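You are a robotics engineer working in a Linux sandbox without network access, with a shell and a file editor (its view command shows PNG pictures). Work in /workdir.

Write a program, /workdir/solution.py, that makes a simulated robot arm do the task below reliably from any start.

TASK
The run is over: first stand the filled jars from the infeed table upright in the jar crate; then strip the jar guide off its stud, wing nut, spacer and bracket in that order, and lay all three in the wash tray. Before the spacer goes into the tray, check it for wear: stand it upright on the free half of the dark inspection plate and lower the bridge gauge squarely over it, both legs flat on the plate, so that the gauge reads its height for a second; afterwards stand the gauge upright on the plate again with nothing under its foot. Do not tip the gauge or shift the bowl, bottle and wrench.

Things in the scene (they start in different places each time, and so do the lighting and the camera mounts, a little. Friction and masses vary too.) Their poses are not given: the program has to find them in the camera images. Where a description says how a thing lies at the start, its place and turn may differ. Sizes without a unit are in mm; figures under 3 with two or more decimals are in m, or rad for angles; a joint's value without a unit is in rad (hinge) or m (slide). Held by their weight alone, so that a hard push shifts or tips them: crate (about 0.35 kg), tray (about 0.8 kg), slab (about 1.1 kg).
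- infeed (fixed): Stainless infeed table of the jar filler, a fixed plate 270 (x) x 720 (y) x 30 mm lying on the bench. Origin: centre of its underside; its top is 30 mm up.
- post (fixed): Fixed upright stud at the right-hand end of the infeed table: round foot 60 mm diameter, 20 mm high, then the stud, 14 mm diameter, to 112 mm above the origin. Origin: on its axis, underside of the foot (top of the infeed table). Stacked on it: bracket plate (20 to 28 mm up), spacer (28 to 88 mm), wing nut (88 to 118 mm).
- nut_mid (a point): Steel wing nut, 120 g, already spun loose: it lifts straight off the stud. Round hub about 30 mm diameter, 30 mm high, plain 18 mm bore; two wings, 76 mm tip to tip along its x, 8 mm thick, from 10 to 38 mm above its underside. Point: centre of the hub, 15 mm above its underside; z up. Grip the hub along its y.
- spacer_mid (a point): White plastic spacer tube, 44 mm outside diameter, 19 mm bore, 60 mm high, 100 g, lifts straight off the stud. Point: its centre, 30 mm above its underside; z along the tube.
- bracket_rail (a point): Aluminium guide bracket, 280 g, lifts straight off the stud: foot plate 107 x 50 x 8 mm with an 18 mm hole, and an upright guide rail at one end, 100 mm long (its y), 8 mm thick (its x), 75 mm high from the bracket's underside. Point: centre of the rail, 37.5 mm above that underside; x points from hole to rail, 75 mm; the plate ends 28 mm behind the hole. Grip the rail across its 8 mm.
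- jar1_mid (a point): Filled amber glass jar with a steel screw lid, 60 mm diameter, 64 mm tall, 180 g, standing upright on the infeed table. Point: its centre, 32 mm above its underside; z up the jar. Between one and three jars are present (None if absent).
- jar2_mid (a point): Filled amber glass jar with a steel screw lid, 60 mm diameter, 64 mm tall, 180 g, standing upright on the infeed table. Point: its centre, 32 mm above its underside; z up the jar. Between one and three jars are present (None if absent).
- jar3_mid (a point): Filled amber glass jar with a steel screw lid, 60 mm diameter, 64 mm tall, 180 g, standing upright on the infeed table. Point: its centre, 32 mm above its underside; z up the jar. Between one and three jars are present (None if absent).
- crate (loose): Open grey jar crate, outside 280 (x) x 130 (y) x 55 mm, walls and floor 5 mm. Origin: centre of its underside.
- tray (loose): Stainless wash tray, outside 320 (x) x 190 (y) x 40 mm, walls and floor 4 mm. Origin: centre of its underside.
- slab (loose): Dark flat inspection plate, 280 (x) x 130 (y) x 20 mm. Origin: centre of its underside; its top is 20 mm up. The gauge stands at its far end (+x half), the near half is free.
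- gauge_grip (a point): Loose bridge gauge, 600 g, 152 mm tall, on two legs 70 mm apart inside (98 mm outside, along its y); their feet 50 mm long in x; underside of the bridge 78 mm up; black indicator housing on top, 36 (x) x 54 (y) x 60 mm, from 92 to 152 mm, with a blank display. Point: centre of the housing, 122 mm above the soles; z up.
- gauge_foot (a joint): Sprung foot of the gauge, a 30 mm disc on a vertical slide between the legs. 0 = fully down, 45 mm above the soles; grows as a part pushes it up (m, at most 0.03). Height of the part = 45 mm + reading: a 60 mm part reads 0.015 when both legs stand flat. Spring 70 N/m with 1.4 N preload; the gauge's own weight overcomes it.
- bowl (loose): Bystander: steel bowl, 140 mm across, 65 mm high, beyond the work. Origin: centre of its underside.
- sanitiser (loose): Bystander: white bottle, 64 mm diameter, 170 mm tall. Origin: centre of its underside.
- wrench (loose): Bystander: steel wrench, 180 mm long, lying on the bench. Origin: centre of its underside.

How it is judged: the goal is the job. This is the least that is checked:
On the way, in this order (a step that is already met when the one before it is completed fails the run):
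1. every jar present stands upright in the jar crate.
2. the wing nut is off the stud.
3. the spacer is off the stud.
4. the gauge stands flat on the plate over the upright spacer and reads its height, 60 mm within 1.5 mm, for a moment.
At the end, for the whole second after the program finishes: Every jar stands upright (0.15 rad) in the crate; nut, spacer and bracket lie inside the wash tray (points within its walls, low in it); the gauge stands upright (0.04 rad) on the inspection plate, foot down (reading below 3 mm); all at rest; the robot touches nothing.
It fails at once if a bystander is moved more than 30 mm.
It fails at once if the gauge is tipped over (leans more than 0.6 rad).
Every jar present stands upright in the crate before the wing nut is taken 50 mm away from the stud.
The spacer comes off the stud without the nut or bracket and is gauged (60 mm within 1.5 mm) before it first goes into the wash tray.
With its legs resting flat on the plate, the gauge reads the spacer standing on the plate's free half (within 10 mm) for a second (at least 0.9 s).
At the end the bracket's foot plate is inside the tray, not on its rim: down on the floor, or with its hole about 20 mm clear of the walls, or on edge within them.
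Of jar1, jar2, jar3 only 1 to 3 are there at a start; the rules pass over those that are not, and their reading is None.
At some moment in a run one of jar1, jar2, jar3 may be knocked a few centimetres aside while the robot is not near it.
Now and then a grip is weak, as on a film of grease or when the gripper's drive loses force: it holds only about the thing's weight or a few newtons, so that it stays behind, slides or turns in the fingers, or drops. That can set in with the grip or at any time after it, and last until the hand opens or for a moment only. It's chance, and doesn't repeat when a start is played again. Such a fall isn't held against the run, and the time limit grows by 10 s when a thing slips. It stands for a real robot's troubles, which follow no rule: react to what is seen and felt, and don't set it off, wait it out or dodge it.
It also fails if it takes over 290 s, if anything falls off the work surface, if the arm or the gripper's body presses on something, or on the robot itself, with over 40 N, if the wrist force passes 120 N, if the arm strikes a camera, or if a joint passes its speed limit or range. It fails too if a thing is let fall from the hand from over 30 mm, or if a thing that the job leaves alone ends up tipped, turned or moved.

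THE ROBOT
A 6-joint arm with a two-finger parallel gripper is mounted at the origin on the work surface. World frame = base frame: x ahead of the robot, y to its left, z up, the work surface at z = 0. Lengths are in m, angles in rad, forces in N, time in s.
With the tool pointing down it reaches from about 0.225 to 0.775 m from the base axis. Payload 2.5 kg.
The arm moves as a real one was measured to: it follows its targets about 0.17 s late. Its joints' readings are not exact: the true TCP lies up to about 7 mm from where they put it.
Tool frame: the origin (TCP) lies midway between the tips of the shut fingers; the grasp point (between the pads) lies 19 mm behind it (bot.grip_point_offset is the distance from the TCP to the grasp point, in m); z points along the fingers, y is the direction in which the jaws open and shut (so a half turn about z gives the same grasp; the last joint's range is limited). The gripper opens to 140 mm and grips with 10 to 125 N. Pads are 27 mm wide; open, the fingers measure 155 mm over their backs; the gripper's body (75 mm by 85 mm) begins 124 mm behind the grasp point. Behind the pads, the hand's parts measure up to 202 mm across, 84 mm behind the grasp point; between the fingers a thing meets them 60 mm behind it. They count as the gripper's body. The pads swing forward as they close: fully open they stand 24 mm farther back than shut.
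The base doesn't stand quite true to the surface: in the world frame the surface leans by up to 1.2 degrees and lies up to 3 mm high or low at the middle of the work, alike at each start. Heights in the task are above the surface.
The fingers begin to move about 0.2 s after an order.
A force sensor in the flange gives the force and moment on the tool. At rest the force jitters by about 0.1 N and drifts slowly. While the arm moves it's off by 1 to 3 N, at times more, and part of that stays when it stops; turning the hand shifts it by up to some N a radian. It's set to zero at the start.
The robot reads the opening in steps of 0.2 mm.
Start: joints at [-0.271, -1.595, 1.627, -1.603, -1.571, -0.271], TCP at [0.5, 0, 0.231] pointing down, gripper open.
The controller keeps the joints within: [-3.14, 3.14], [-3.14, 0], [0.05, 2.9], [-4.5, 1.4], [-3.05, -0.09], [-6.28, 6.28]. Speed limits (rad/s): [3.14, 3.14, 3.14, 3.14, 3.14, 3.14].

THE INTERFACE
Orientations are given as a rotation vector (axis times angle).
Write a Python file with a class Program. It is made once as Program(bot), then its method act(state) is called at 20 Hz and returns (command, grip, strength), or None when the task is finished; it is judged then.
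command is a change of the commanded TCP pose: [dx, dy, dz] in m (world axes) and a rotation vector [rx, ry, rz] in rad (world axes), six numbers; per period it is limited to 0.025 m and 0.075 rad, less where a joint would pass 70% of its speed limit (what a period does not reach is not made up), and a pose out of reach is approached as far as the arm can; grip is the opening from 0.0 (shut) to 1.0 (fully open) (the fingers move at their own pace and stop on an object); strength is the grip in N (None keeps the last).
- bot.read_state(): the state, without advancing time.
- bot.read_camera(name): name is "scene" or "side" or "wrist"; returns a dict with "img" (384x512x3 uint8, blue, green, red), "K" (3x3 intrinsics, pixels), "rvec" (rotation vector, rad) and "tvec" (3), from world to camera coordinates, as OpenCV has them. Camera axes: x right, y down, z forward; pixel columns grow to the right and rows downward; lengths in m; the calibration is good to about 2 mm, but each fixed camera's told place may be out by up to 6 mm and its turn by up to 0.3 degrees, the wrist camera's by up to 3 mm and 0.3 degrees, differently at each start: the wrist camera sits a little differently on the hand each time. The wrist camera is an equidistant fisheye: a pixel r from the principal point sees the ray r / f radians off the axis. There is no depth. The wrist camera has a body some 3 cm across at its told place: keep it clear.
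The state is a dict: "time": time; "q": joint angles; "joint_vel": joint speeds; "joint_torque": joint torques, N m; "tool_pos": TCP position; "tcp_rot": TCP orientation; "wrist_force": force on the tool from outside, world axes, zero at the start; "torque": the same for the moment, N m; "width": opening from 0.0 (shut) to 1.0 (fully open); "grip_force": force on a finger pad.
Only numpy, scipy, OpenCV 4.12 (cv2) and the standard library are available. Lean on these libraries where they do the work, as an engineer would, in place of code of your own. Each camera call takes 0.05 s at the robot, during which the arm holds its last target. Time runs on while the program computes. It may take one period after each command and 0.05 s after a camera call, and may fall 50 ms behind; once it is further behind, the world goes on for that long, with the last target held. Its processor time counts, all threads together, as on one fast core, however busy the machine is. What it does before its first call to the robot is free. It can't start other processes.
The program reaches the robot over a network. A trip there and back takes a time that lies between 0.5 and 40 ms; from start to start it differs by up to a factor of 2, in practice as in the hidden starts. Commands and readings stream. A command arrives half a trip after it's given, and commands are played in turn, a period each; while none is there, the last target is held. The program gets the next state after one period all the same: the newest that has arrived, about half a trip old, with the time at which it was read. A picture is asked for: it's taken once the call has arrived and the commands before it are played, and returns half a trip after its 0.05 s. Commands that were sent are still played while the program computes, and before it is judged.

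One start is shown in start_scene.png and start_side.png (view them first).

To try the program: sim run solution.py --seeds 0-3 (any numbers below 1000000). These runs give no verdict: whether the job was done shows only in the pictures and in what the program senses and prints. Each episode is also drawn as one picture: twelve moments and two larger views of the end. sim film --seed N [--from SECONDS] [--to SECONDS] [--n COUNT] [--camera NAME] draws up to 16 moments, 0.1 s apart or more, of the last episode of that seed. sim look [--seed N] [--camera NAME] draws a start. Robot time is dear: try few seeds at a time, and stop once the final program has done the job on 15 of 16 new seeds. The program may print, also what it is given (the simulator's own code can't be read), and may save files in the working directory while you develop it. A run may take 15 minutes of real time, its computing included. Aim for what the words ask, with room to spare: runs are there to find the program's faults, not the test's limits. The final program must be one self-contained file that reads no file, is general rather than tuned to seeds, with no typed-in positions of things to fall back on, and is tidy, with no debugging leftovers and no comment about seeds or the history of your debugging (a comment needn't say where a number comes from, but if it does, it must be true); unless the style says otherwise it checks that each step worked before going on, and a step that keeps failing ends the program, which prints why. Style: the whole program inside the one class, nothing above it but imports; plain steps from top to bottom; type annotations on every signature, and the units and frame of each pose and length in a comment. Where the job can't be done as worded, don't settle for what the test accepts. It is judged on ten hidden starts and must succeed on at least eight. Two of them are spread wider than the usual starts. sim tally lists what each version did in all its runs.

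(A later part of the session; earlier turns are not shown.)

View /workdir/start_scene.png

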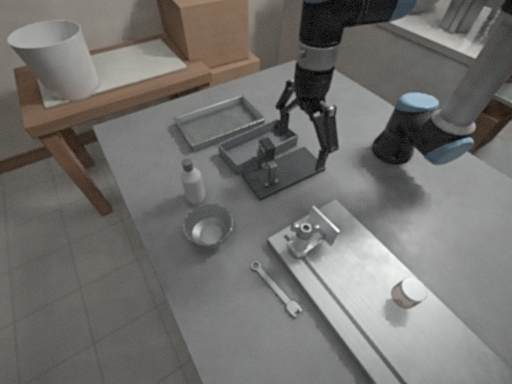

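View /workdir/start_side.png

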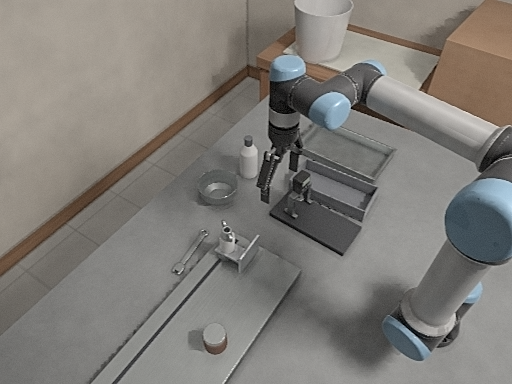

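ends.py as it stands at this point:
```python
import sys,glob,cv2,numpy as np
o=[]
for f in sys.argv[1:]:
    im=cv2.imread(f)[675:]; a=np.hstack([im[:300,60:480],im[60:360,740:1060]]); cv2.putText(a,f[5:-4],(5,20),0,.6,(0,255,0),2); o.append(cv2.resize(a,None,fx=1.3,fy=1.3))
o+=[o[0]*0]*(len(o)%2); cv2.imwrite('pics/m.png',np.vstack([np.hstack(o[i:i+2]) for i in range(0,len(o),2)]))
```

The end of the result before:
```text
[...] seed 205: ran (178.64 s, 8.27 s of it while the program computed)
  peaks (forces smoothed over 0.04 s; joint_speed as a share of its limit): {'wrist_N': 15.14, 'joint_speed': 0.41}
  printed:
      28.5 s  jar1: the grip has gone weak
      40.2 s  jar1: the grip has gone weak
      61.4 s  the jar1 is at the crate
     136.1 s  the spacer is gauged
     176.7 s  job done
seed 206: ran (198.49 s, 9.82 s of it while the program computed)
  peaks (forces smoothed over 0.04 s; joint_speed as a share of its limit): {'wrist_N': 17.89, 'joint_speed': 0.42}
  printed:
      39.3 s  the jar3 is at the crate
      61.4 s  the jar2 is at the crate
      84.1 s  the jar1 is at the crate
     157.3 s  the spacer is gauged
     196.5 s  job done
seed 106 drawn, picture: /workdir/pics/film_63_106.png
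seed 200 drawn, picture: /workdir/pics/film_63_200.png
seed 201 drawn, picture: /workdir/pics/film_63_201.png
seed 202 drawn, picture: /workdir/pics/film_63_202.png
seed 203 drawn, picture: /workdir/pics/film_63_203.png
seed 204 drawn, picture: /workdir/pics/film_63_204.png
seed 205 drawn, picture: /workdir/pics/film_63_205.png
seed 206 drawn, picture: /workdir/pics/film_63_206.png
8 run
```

```bash
cd /workdir; cat > ends.py <<'E'
import sys,glob,cv2,numpy as np
o=[]
for f in sys.argv[1:]:
    im=cv2.imread(f)[675:]; a=np.hstack([im[:370,100:440],im[80:450,600:1070]]); cv2.putText(a,f[5:-4],(5,350),0,.6,(0,255,0),2); o.append(cv2.resize(a,None,fx=1.2,fy=1.2))
o+=[o[0]*0]*(len(o)%2); cv2.imwrite('pics/m.png',np.vstack([np.hstack(o[i:i+2]) for i in range(0,len(o),2)]))
E
python3 ends.py pics/film_63_*.png; sim film --seed 204 --from 22 --to 28 --n 12 --camera wrist
```

View /workdir/pics/m.png

View /workdir/pics/part_2_204.png

```text
picture: /workdir/pics/part_2_204.png
```

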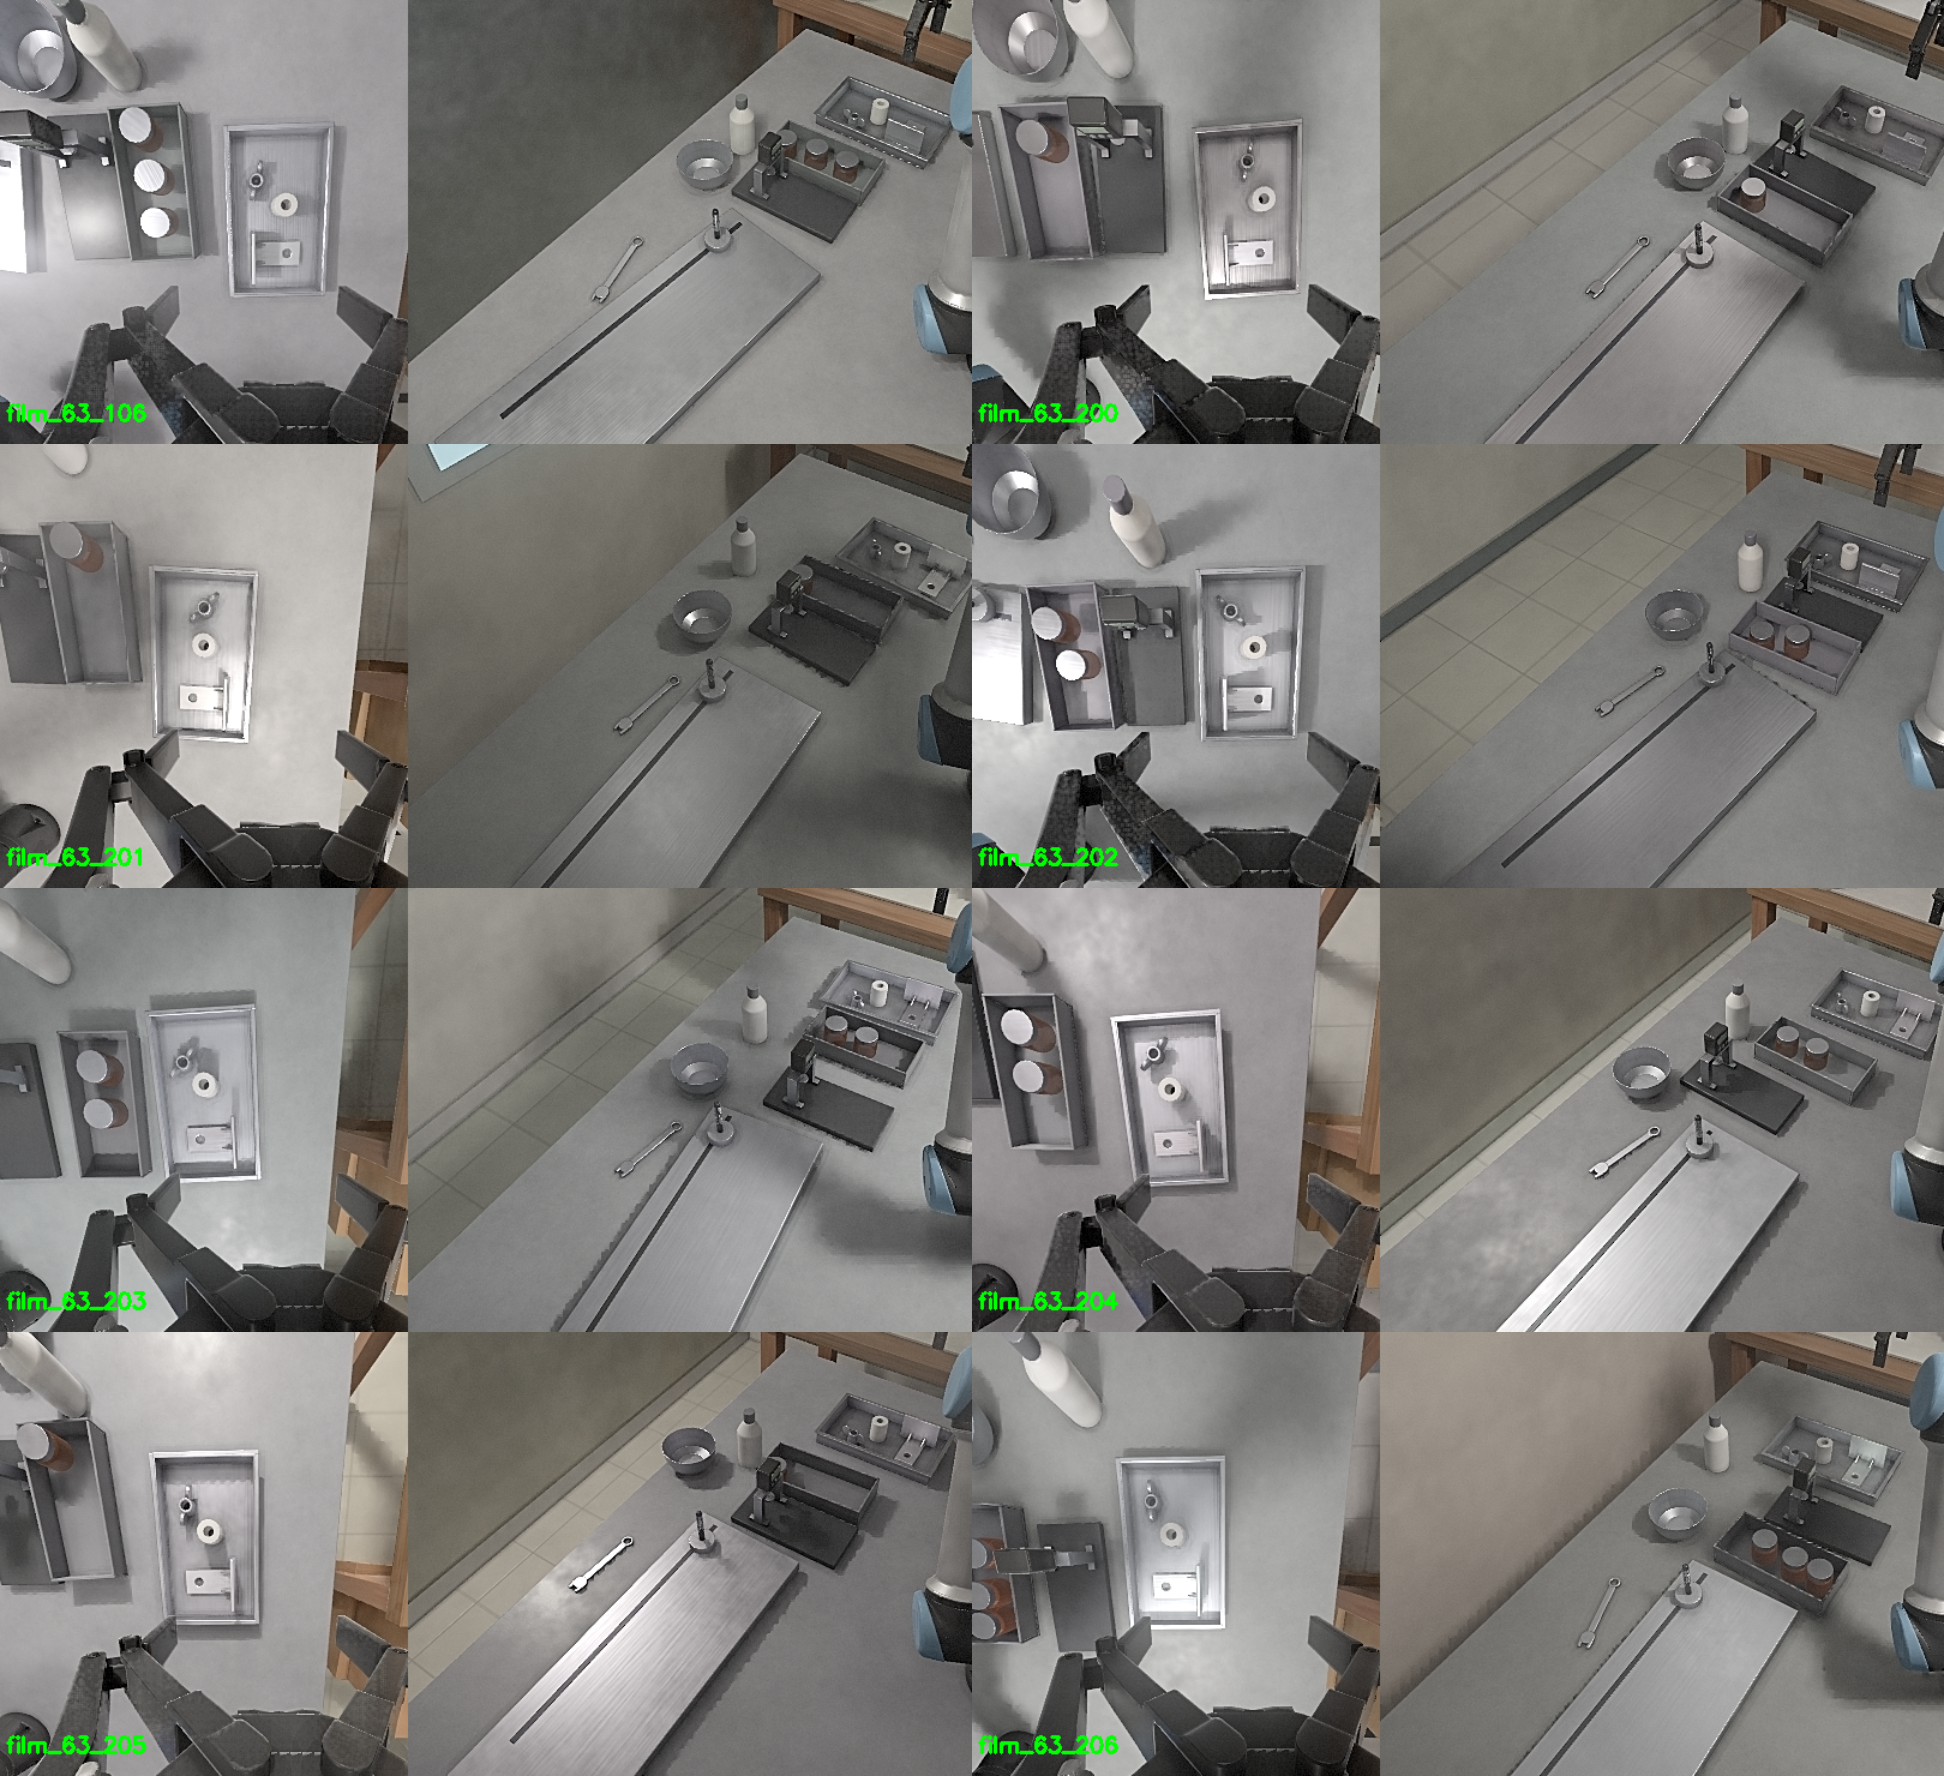

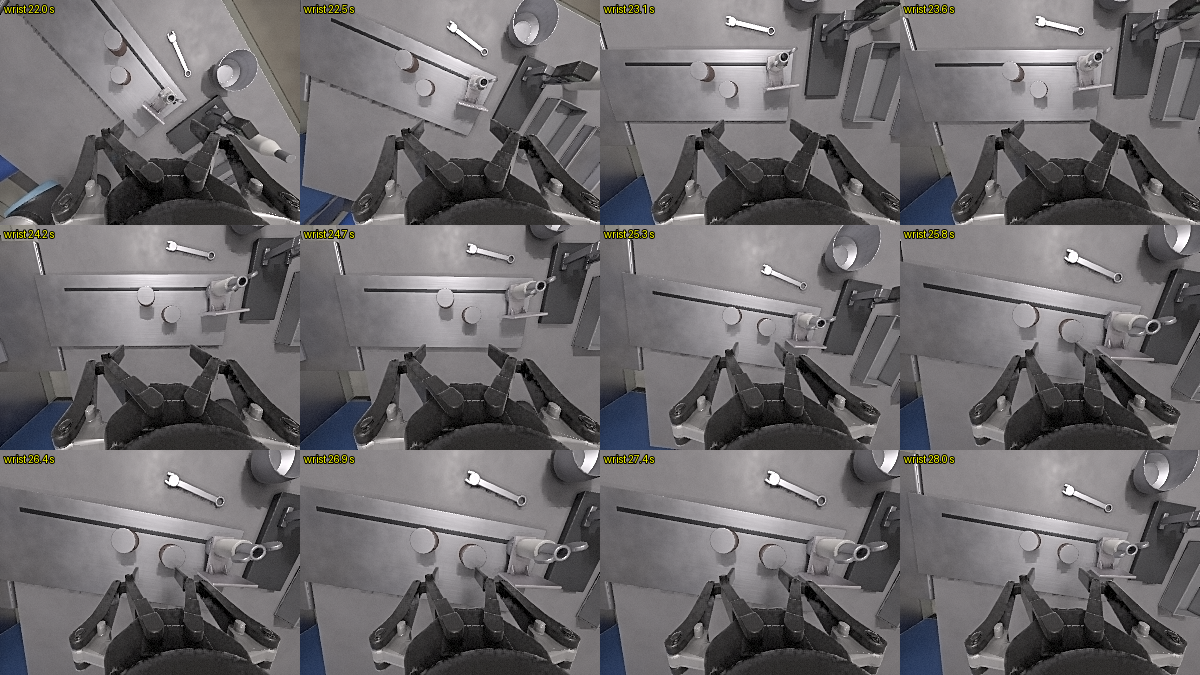

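```bash
cd /workdir; sim run solution.py --seeds 207-215 > f3.log; grep -v ' is at the [ts]\|drawn' f3.log; python3 ends.py $(grep -o 'pics/film.*png' f3.log); sim tally | tail -1
```

View /workdir/pics/m.png

```text
seed 207: ran (189.57 s, 10.63 s of it while the program computed)
  peaks (forces smoothed over 0.04 s; joint_speed as a share of its limit): {'wrist_N': 21.11, 'joint_speed': 0.44}
  printed:
      39.0 s  the jar1 is at the crate
      62.1 s  the jar2 is at the crate
      78.8 s  nut: the grip has gone weak
     147.3 s  the spacer is gauged
     187.7 s  job done
seed 208: ran (205.62 s, 10.26 s of it while the program computed)
  peaks (forces smoothed over 0.04 s; joint_speed as a share of its limit): {'wrist_N': 10.75, 'joint_speed': 0.42}
  printed:
      40.6 s  the jar2 is at the crate
      59.7 s  the jar1 is at the crate
      87.5 s  the jar3 is at the crate
     162.2 s  the spacer is gauged
     203.8 s  job done
seed 209: ran (182.44 s, 11.03 s of it while the program computed)
  peaks (forces smoothed over 0.04 s; joint_speed as a share of its limit): {'wrist_N': 16.9, 'joint_speed': 0.43}
  printed:
      41.8 s  the jar2 is at the crate
      65.8 s  the jar1 is at the crate
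     140.8 s  the spacer is gauged
     180.5 s  job done
seed 210: ran (186.2 s, 9.86 s of it while the program computed)
  peaks (forces smoothed over 0.04 s; joint_speed as a share of its limit): {'wrist_N': 25.01, 'joint_speed': 0.42}
  printed:
      39.9 s  the jar2 is at the crate
      46.0 s  jar1: something is in the way
      70.1 s  the jar1 is at the crate
     142.4 s  the spacer is gauged
     184.2 s  job done
seed 211: ran (157.02 s, 9.42 s of it while the program computed)
  peaks (forces smoothed over 0.04 s; joint_speed as a share of its limit): {'wrist_N': 14.81, 'joint_speed': 0.4}
  printed:
      40.5 s  the jar1 is at the crate
     115.0 s  the spacer is gauged
     155.2 s  job done
seed 212: ran (207.91 s, 10.58 s of it while the program computed)
  peaks (forces smoothed over 0.04 s; joint_speed as a share of its limit): {'wrist_N': 14.29, 'joint_speed': 0.42}
  printed:
      41.3 s  the jar2 is at the crate
      64.9 s  the jar3 is at the crate
      89.1 s  the jar1 is at the crate
     166.4 s  the spacer is gauged
     205.9 s  job done
seed 213: ran (155.89 s, 9.93 s of it while the program computed)
  peaks (forces smoothed over 0.04 s; joint_speed as a share of its limit): {'wrist_N': 19.57, 'joint_speed': 0.41}
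  printed:
      40.1 s  the jar1 is at the crate
     113.1 s  the spacer is gauged
     153.8 s  job done
seed 214: ran (200.7 s, 10.78 s of it while the program computed)
  peaks (forces smoothed over 0.04 s; joint_speed as a share of its limit): {'wrist_N': 14.94, 'joint_speed': 0.45}
  printed:
      40.2 s  the jar3 is at the crate
      62.7 s  the jar1 is at the crate
      85.1 s  the jar2 is at the crate
     158.7 s  the spacer is gauged
     198.8 s  job done
seed 215: ran (165.67 s, 10.02 s of it while the program computed)
  peaks (forces smoothed over 0.04 s; joint_speed as a share of its limit): {'wrist_N': 19.37, 'joint_speed': 0.39}
  printed:
      38.7 s  the jar1 is at the crate
     112.9 s  the spacer is gauged
     135.5 s  bracket: the grip has gone weak
     163.7 s  job done
9 run
version 14, solution.py as it stands: 17 runs, on seeds 106,200-215; peak wrist force 28 N, highest fall 0 mm, largest shift of a thing to be left alone 0 mm
```

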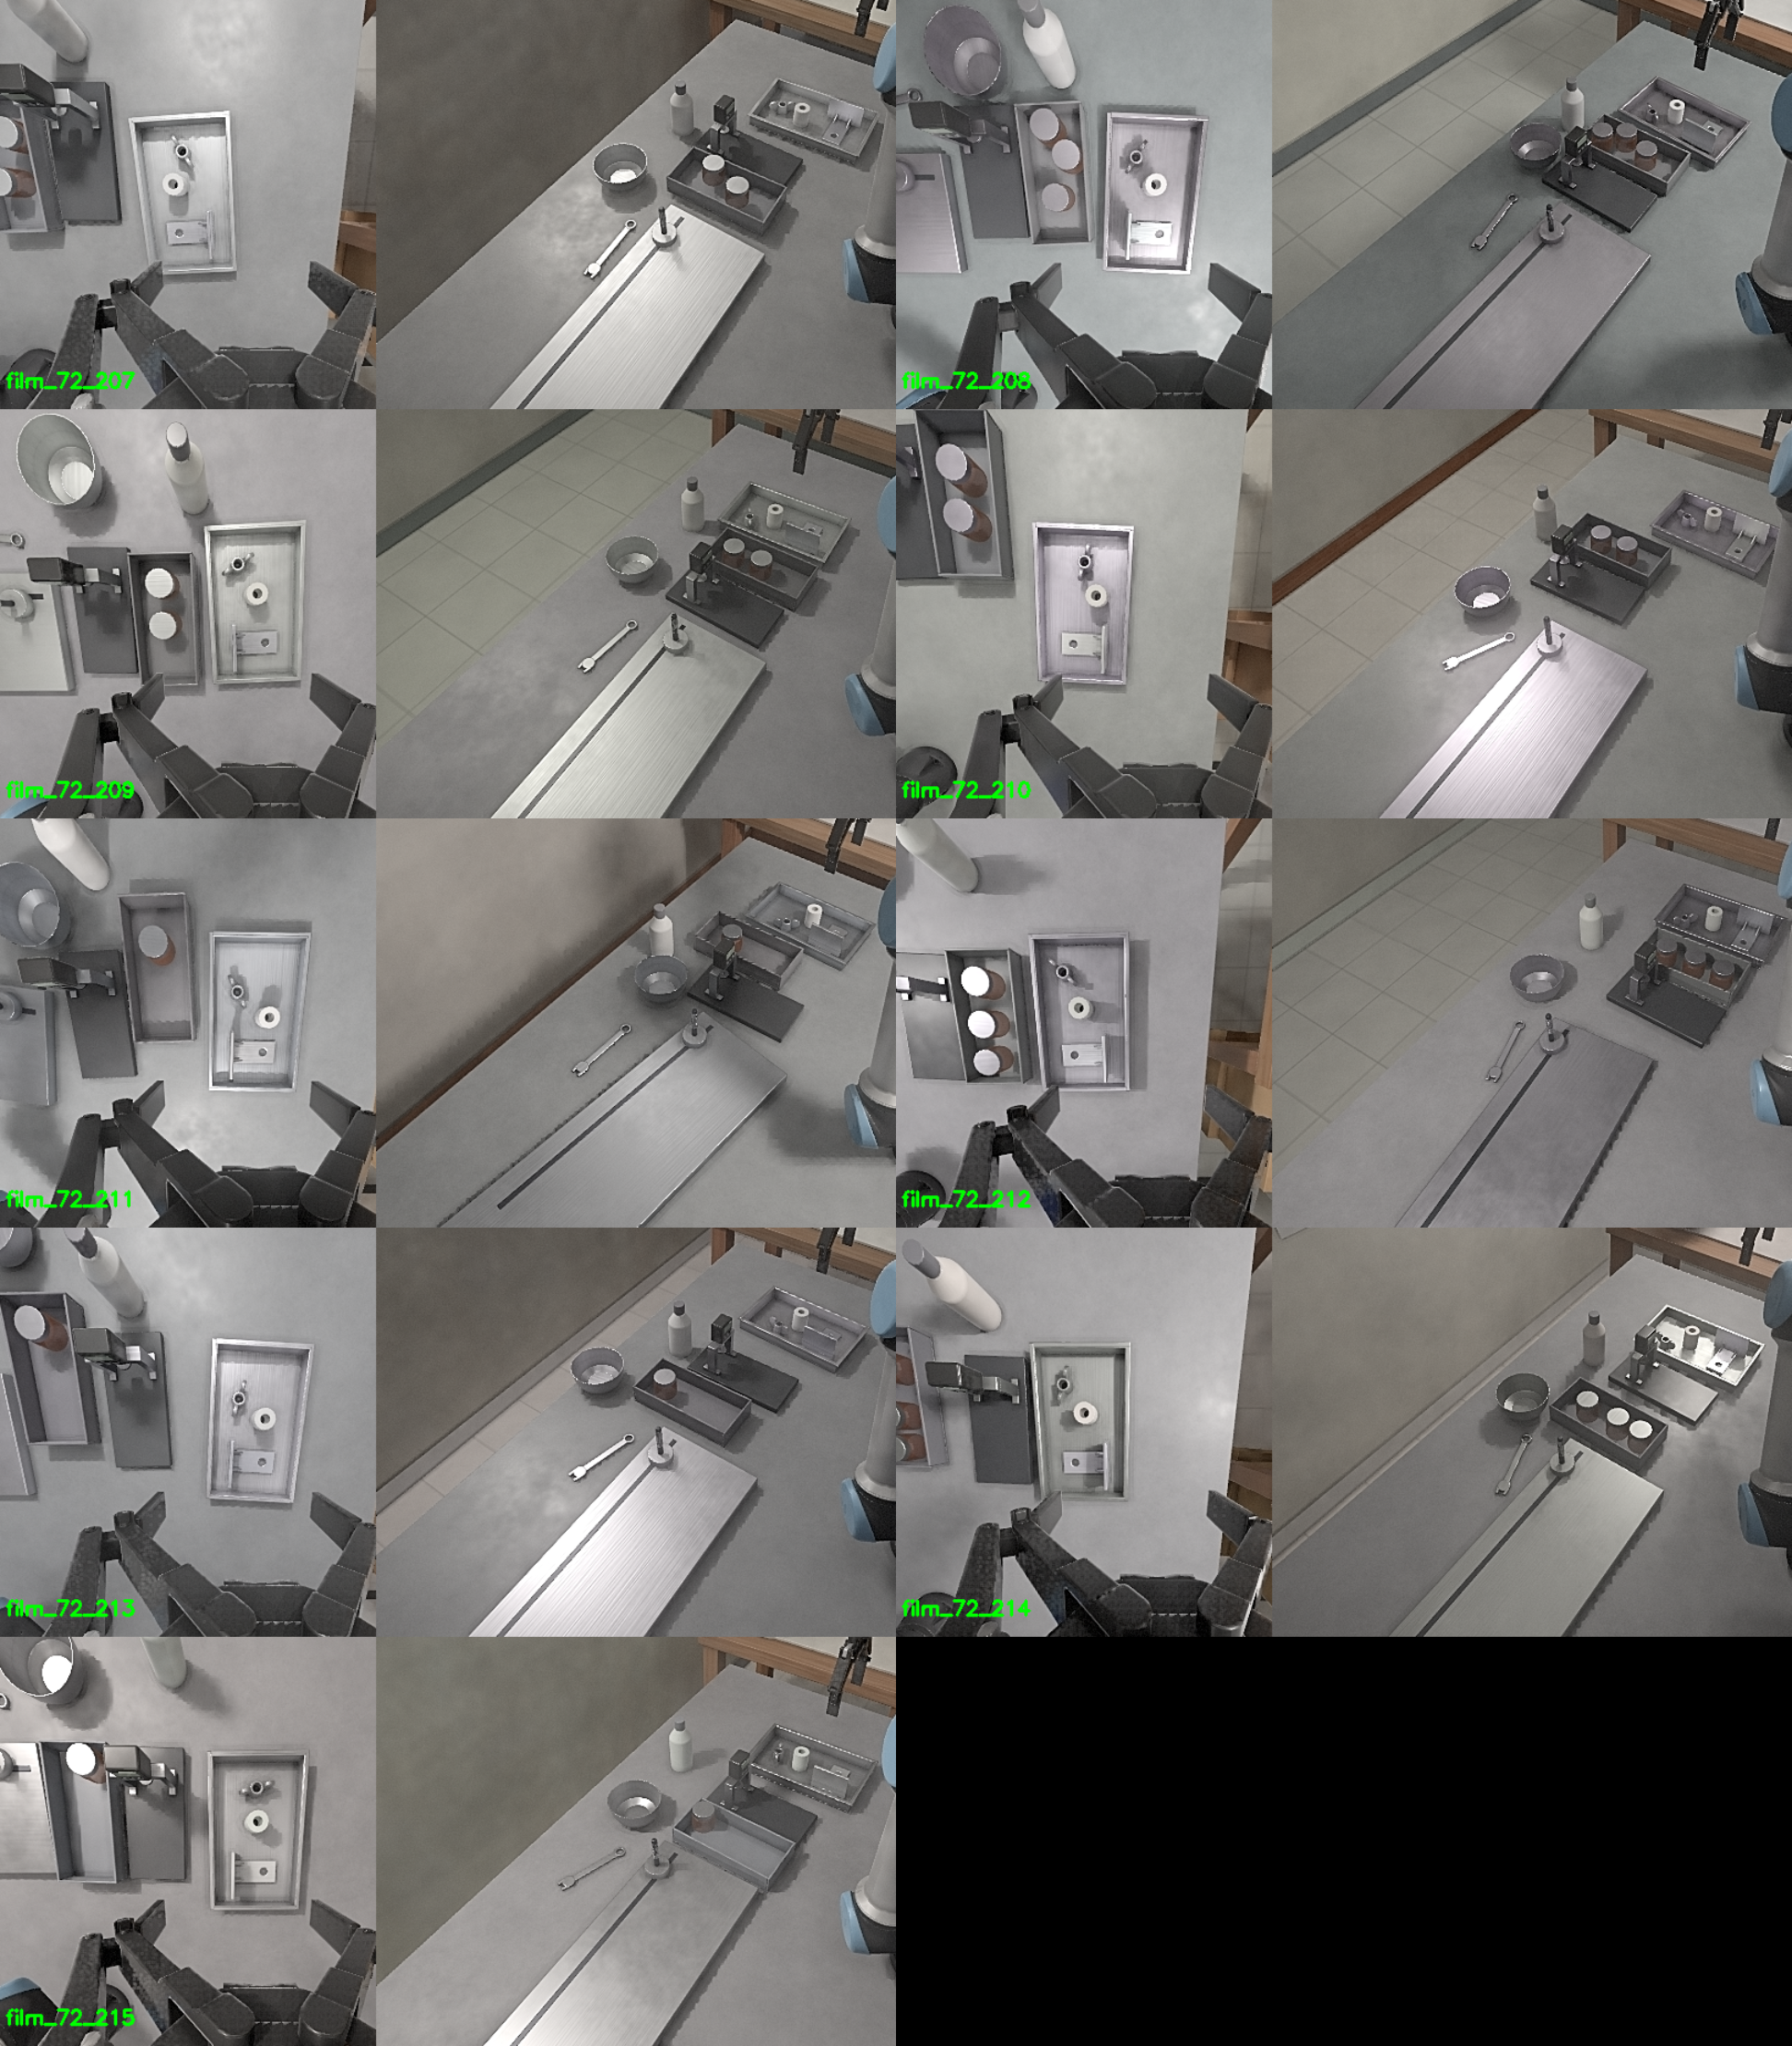

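```bash
cd /workdir; sim film --seed 213 --from 93 --to 101 --n 12 --camera wrist; grep -n -i 'seed\|dbg\|debug\|pickle\|open(' solution.py; python3 - <<'E'
import ast,re
t=open('solution.py').read(); m=ast.parse(t)
print({type(n).__name__ for n in m.body})
for f in ast.walk(m):
    if isinstance(f,ast.FunctionDef):
        if f.returns is None or any(a.annotation is None for a in f.args.args if a.arg!='self'): print('unannotated',f.name)
        if len(re.findall(r'\b'+f.name+r'\b',t))<2: print('single use',f.name)
E
cat f2.log f3.log | grep -c 'gone weak'
```

View /workdir/pics/part_3_213.png

```text
picture: /workdir/pics/part_3_213.png
{'ImportFrom', 'Import', 'ClassDef'}
single use __init__
single use act
11
```

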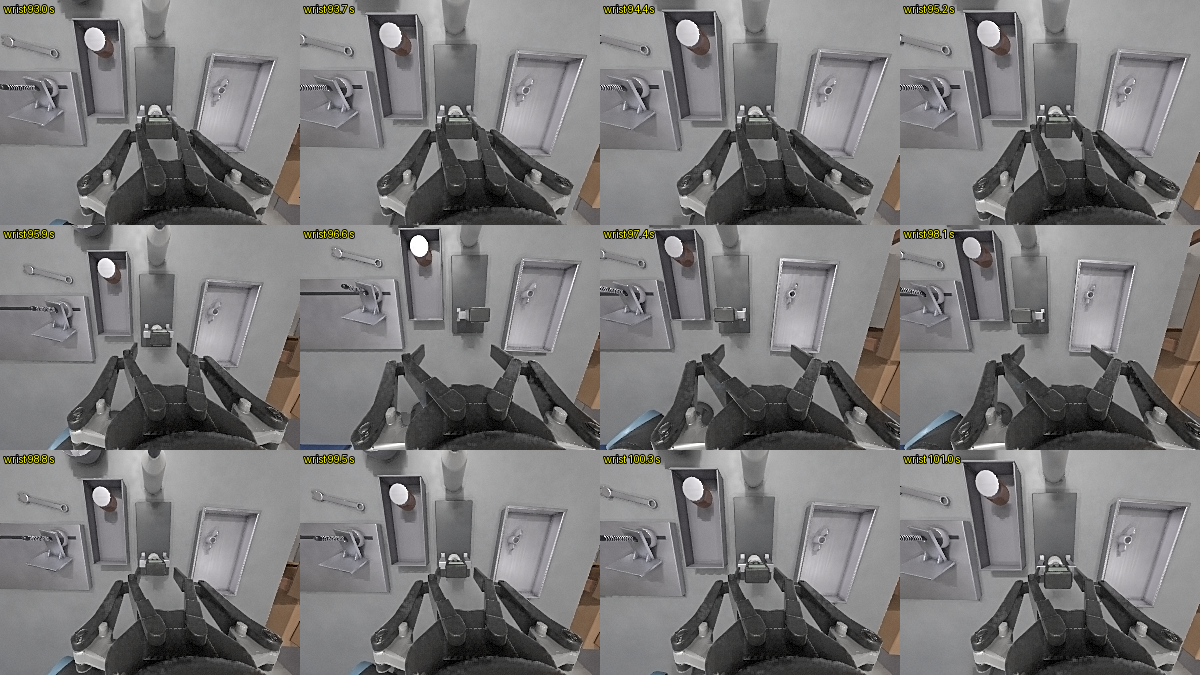

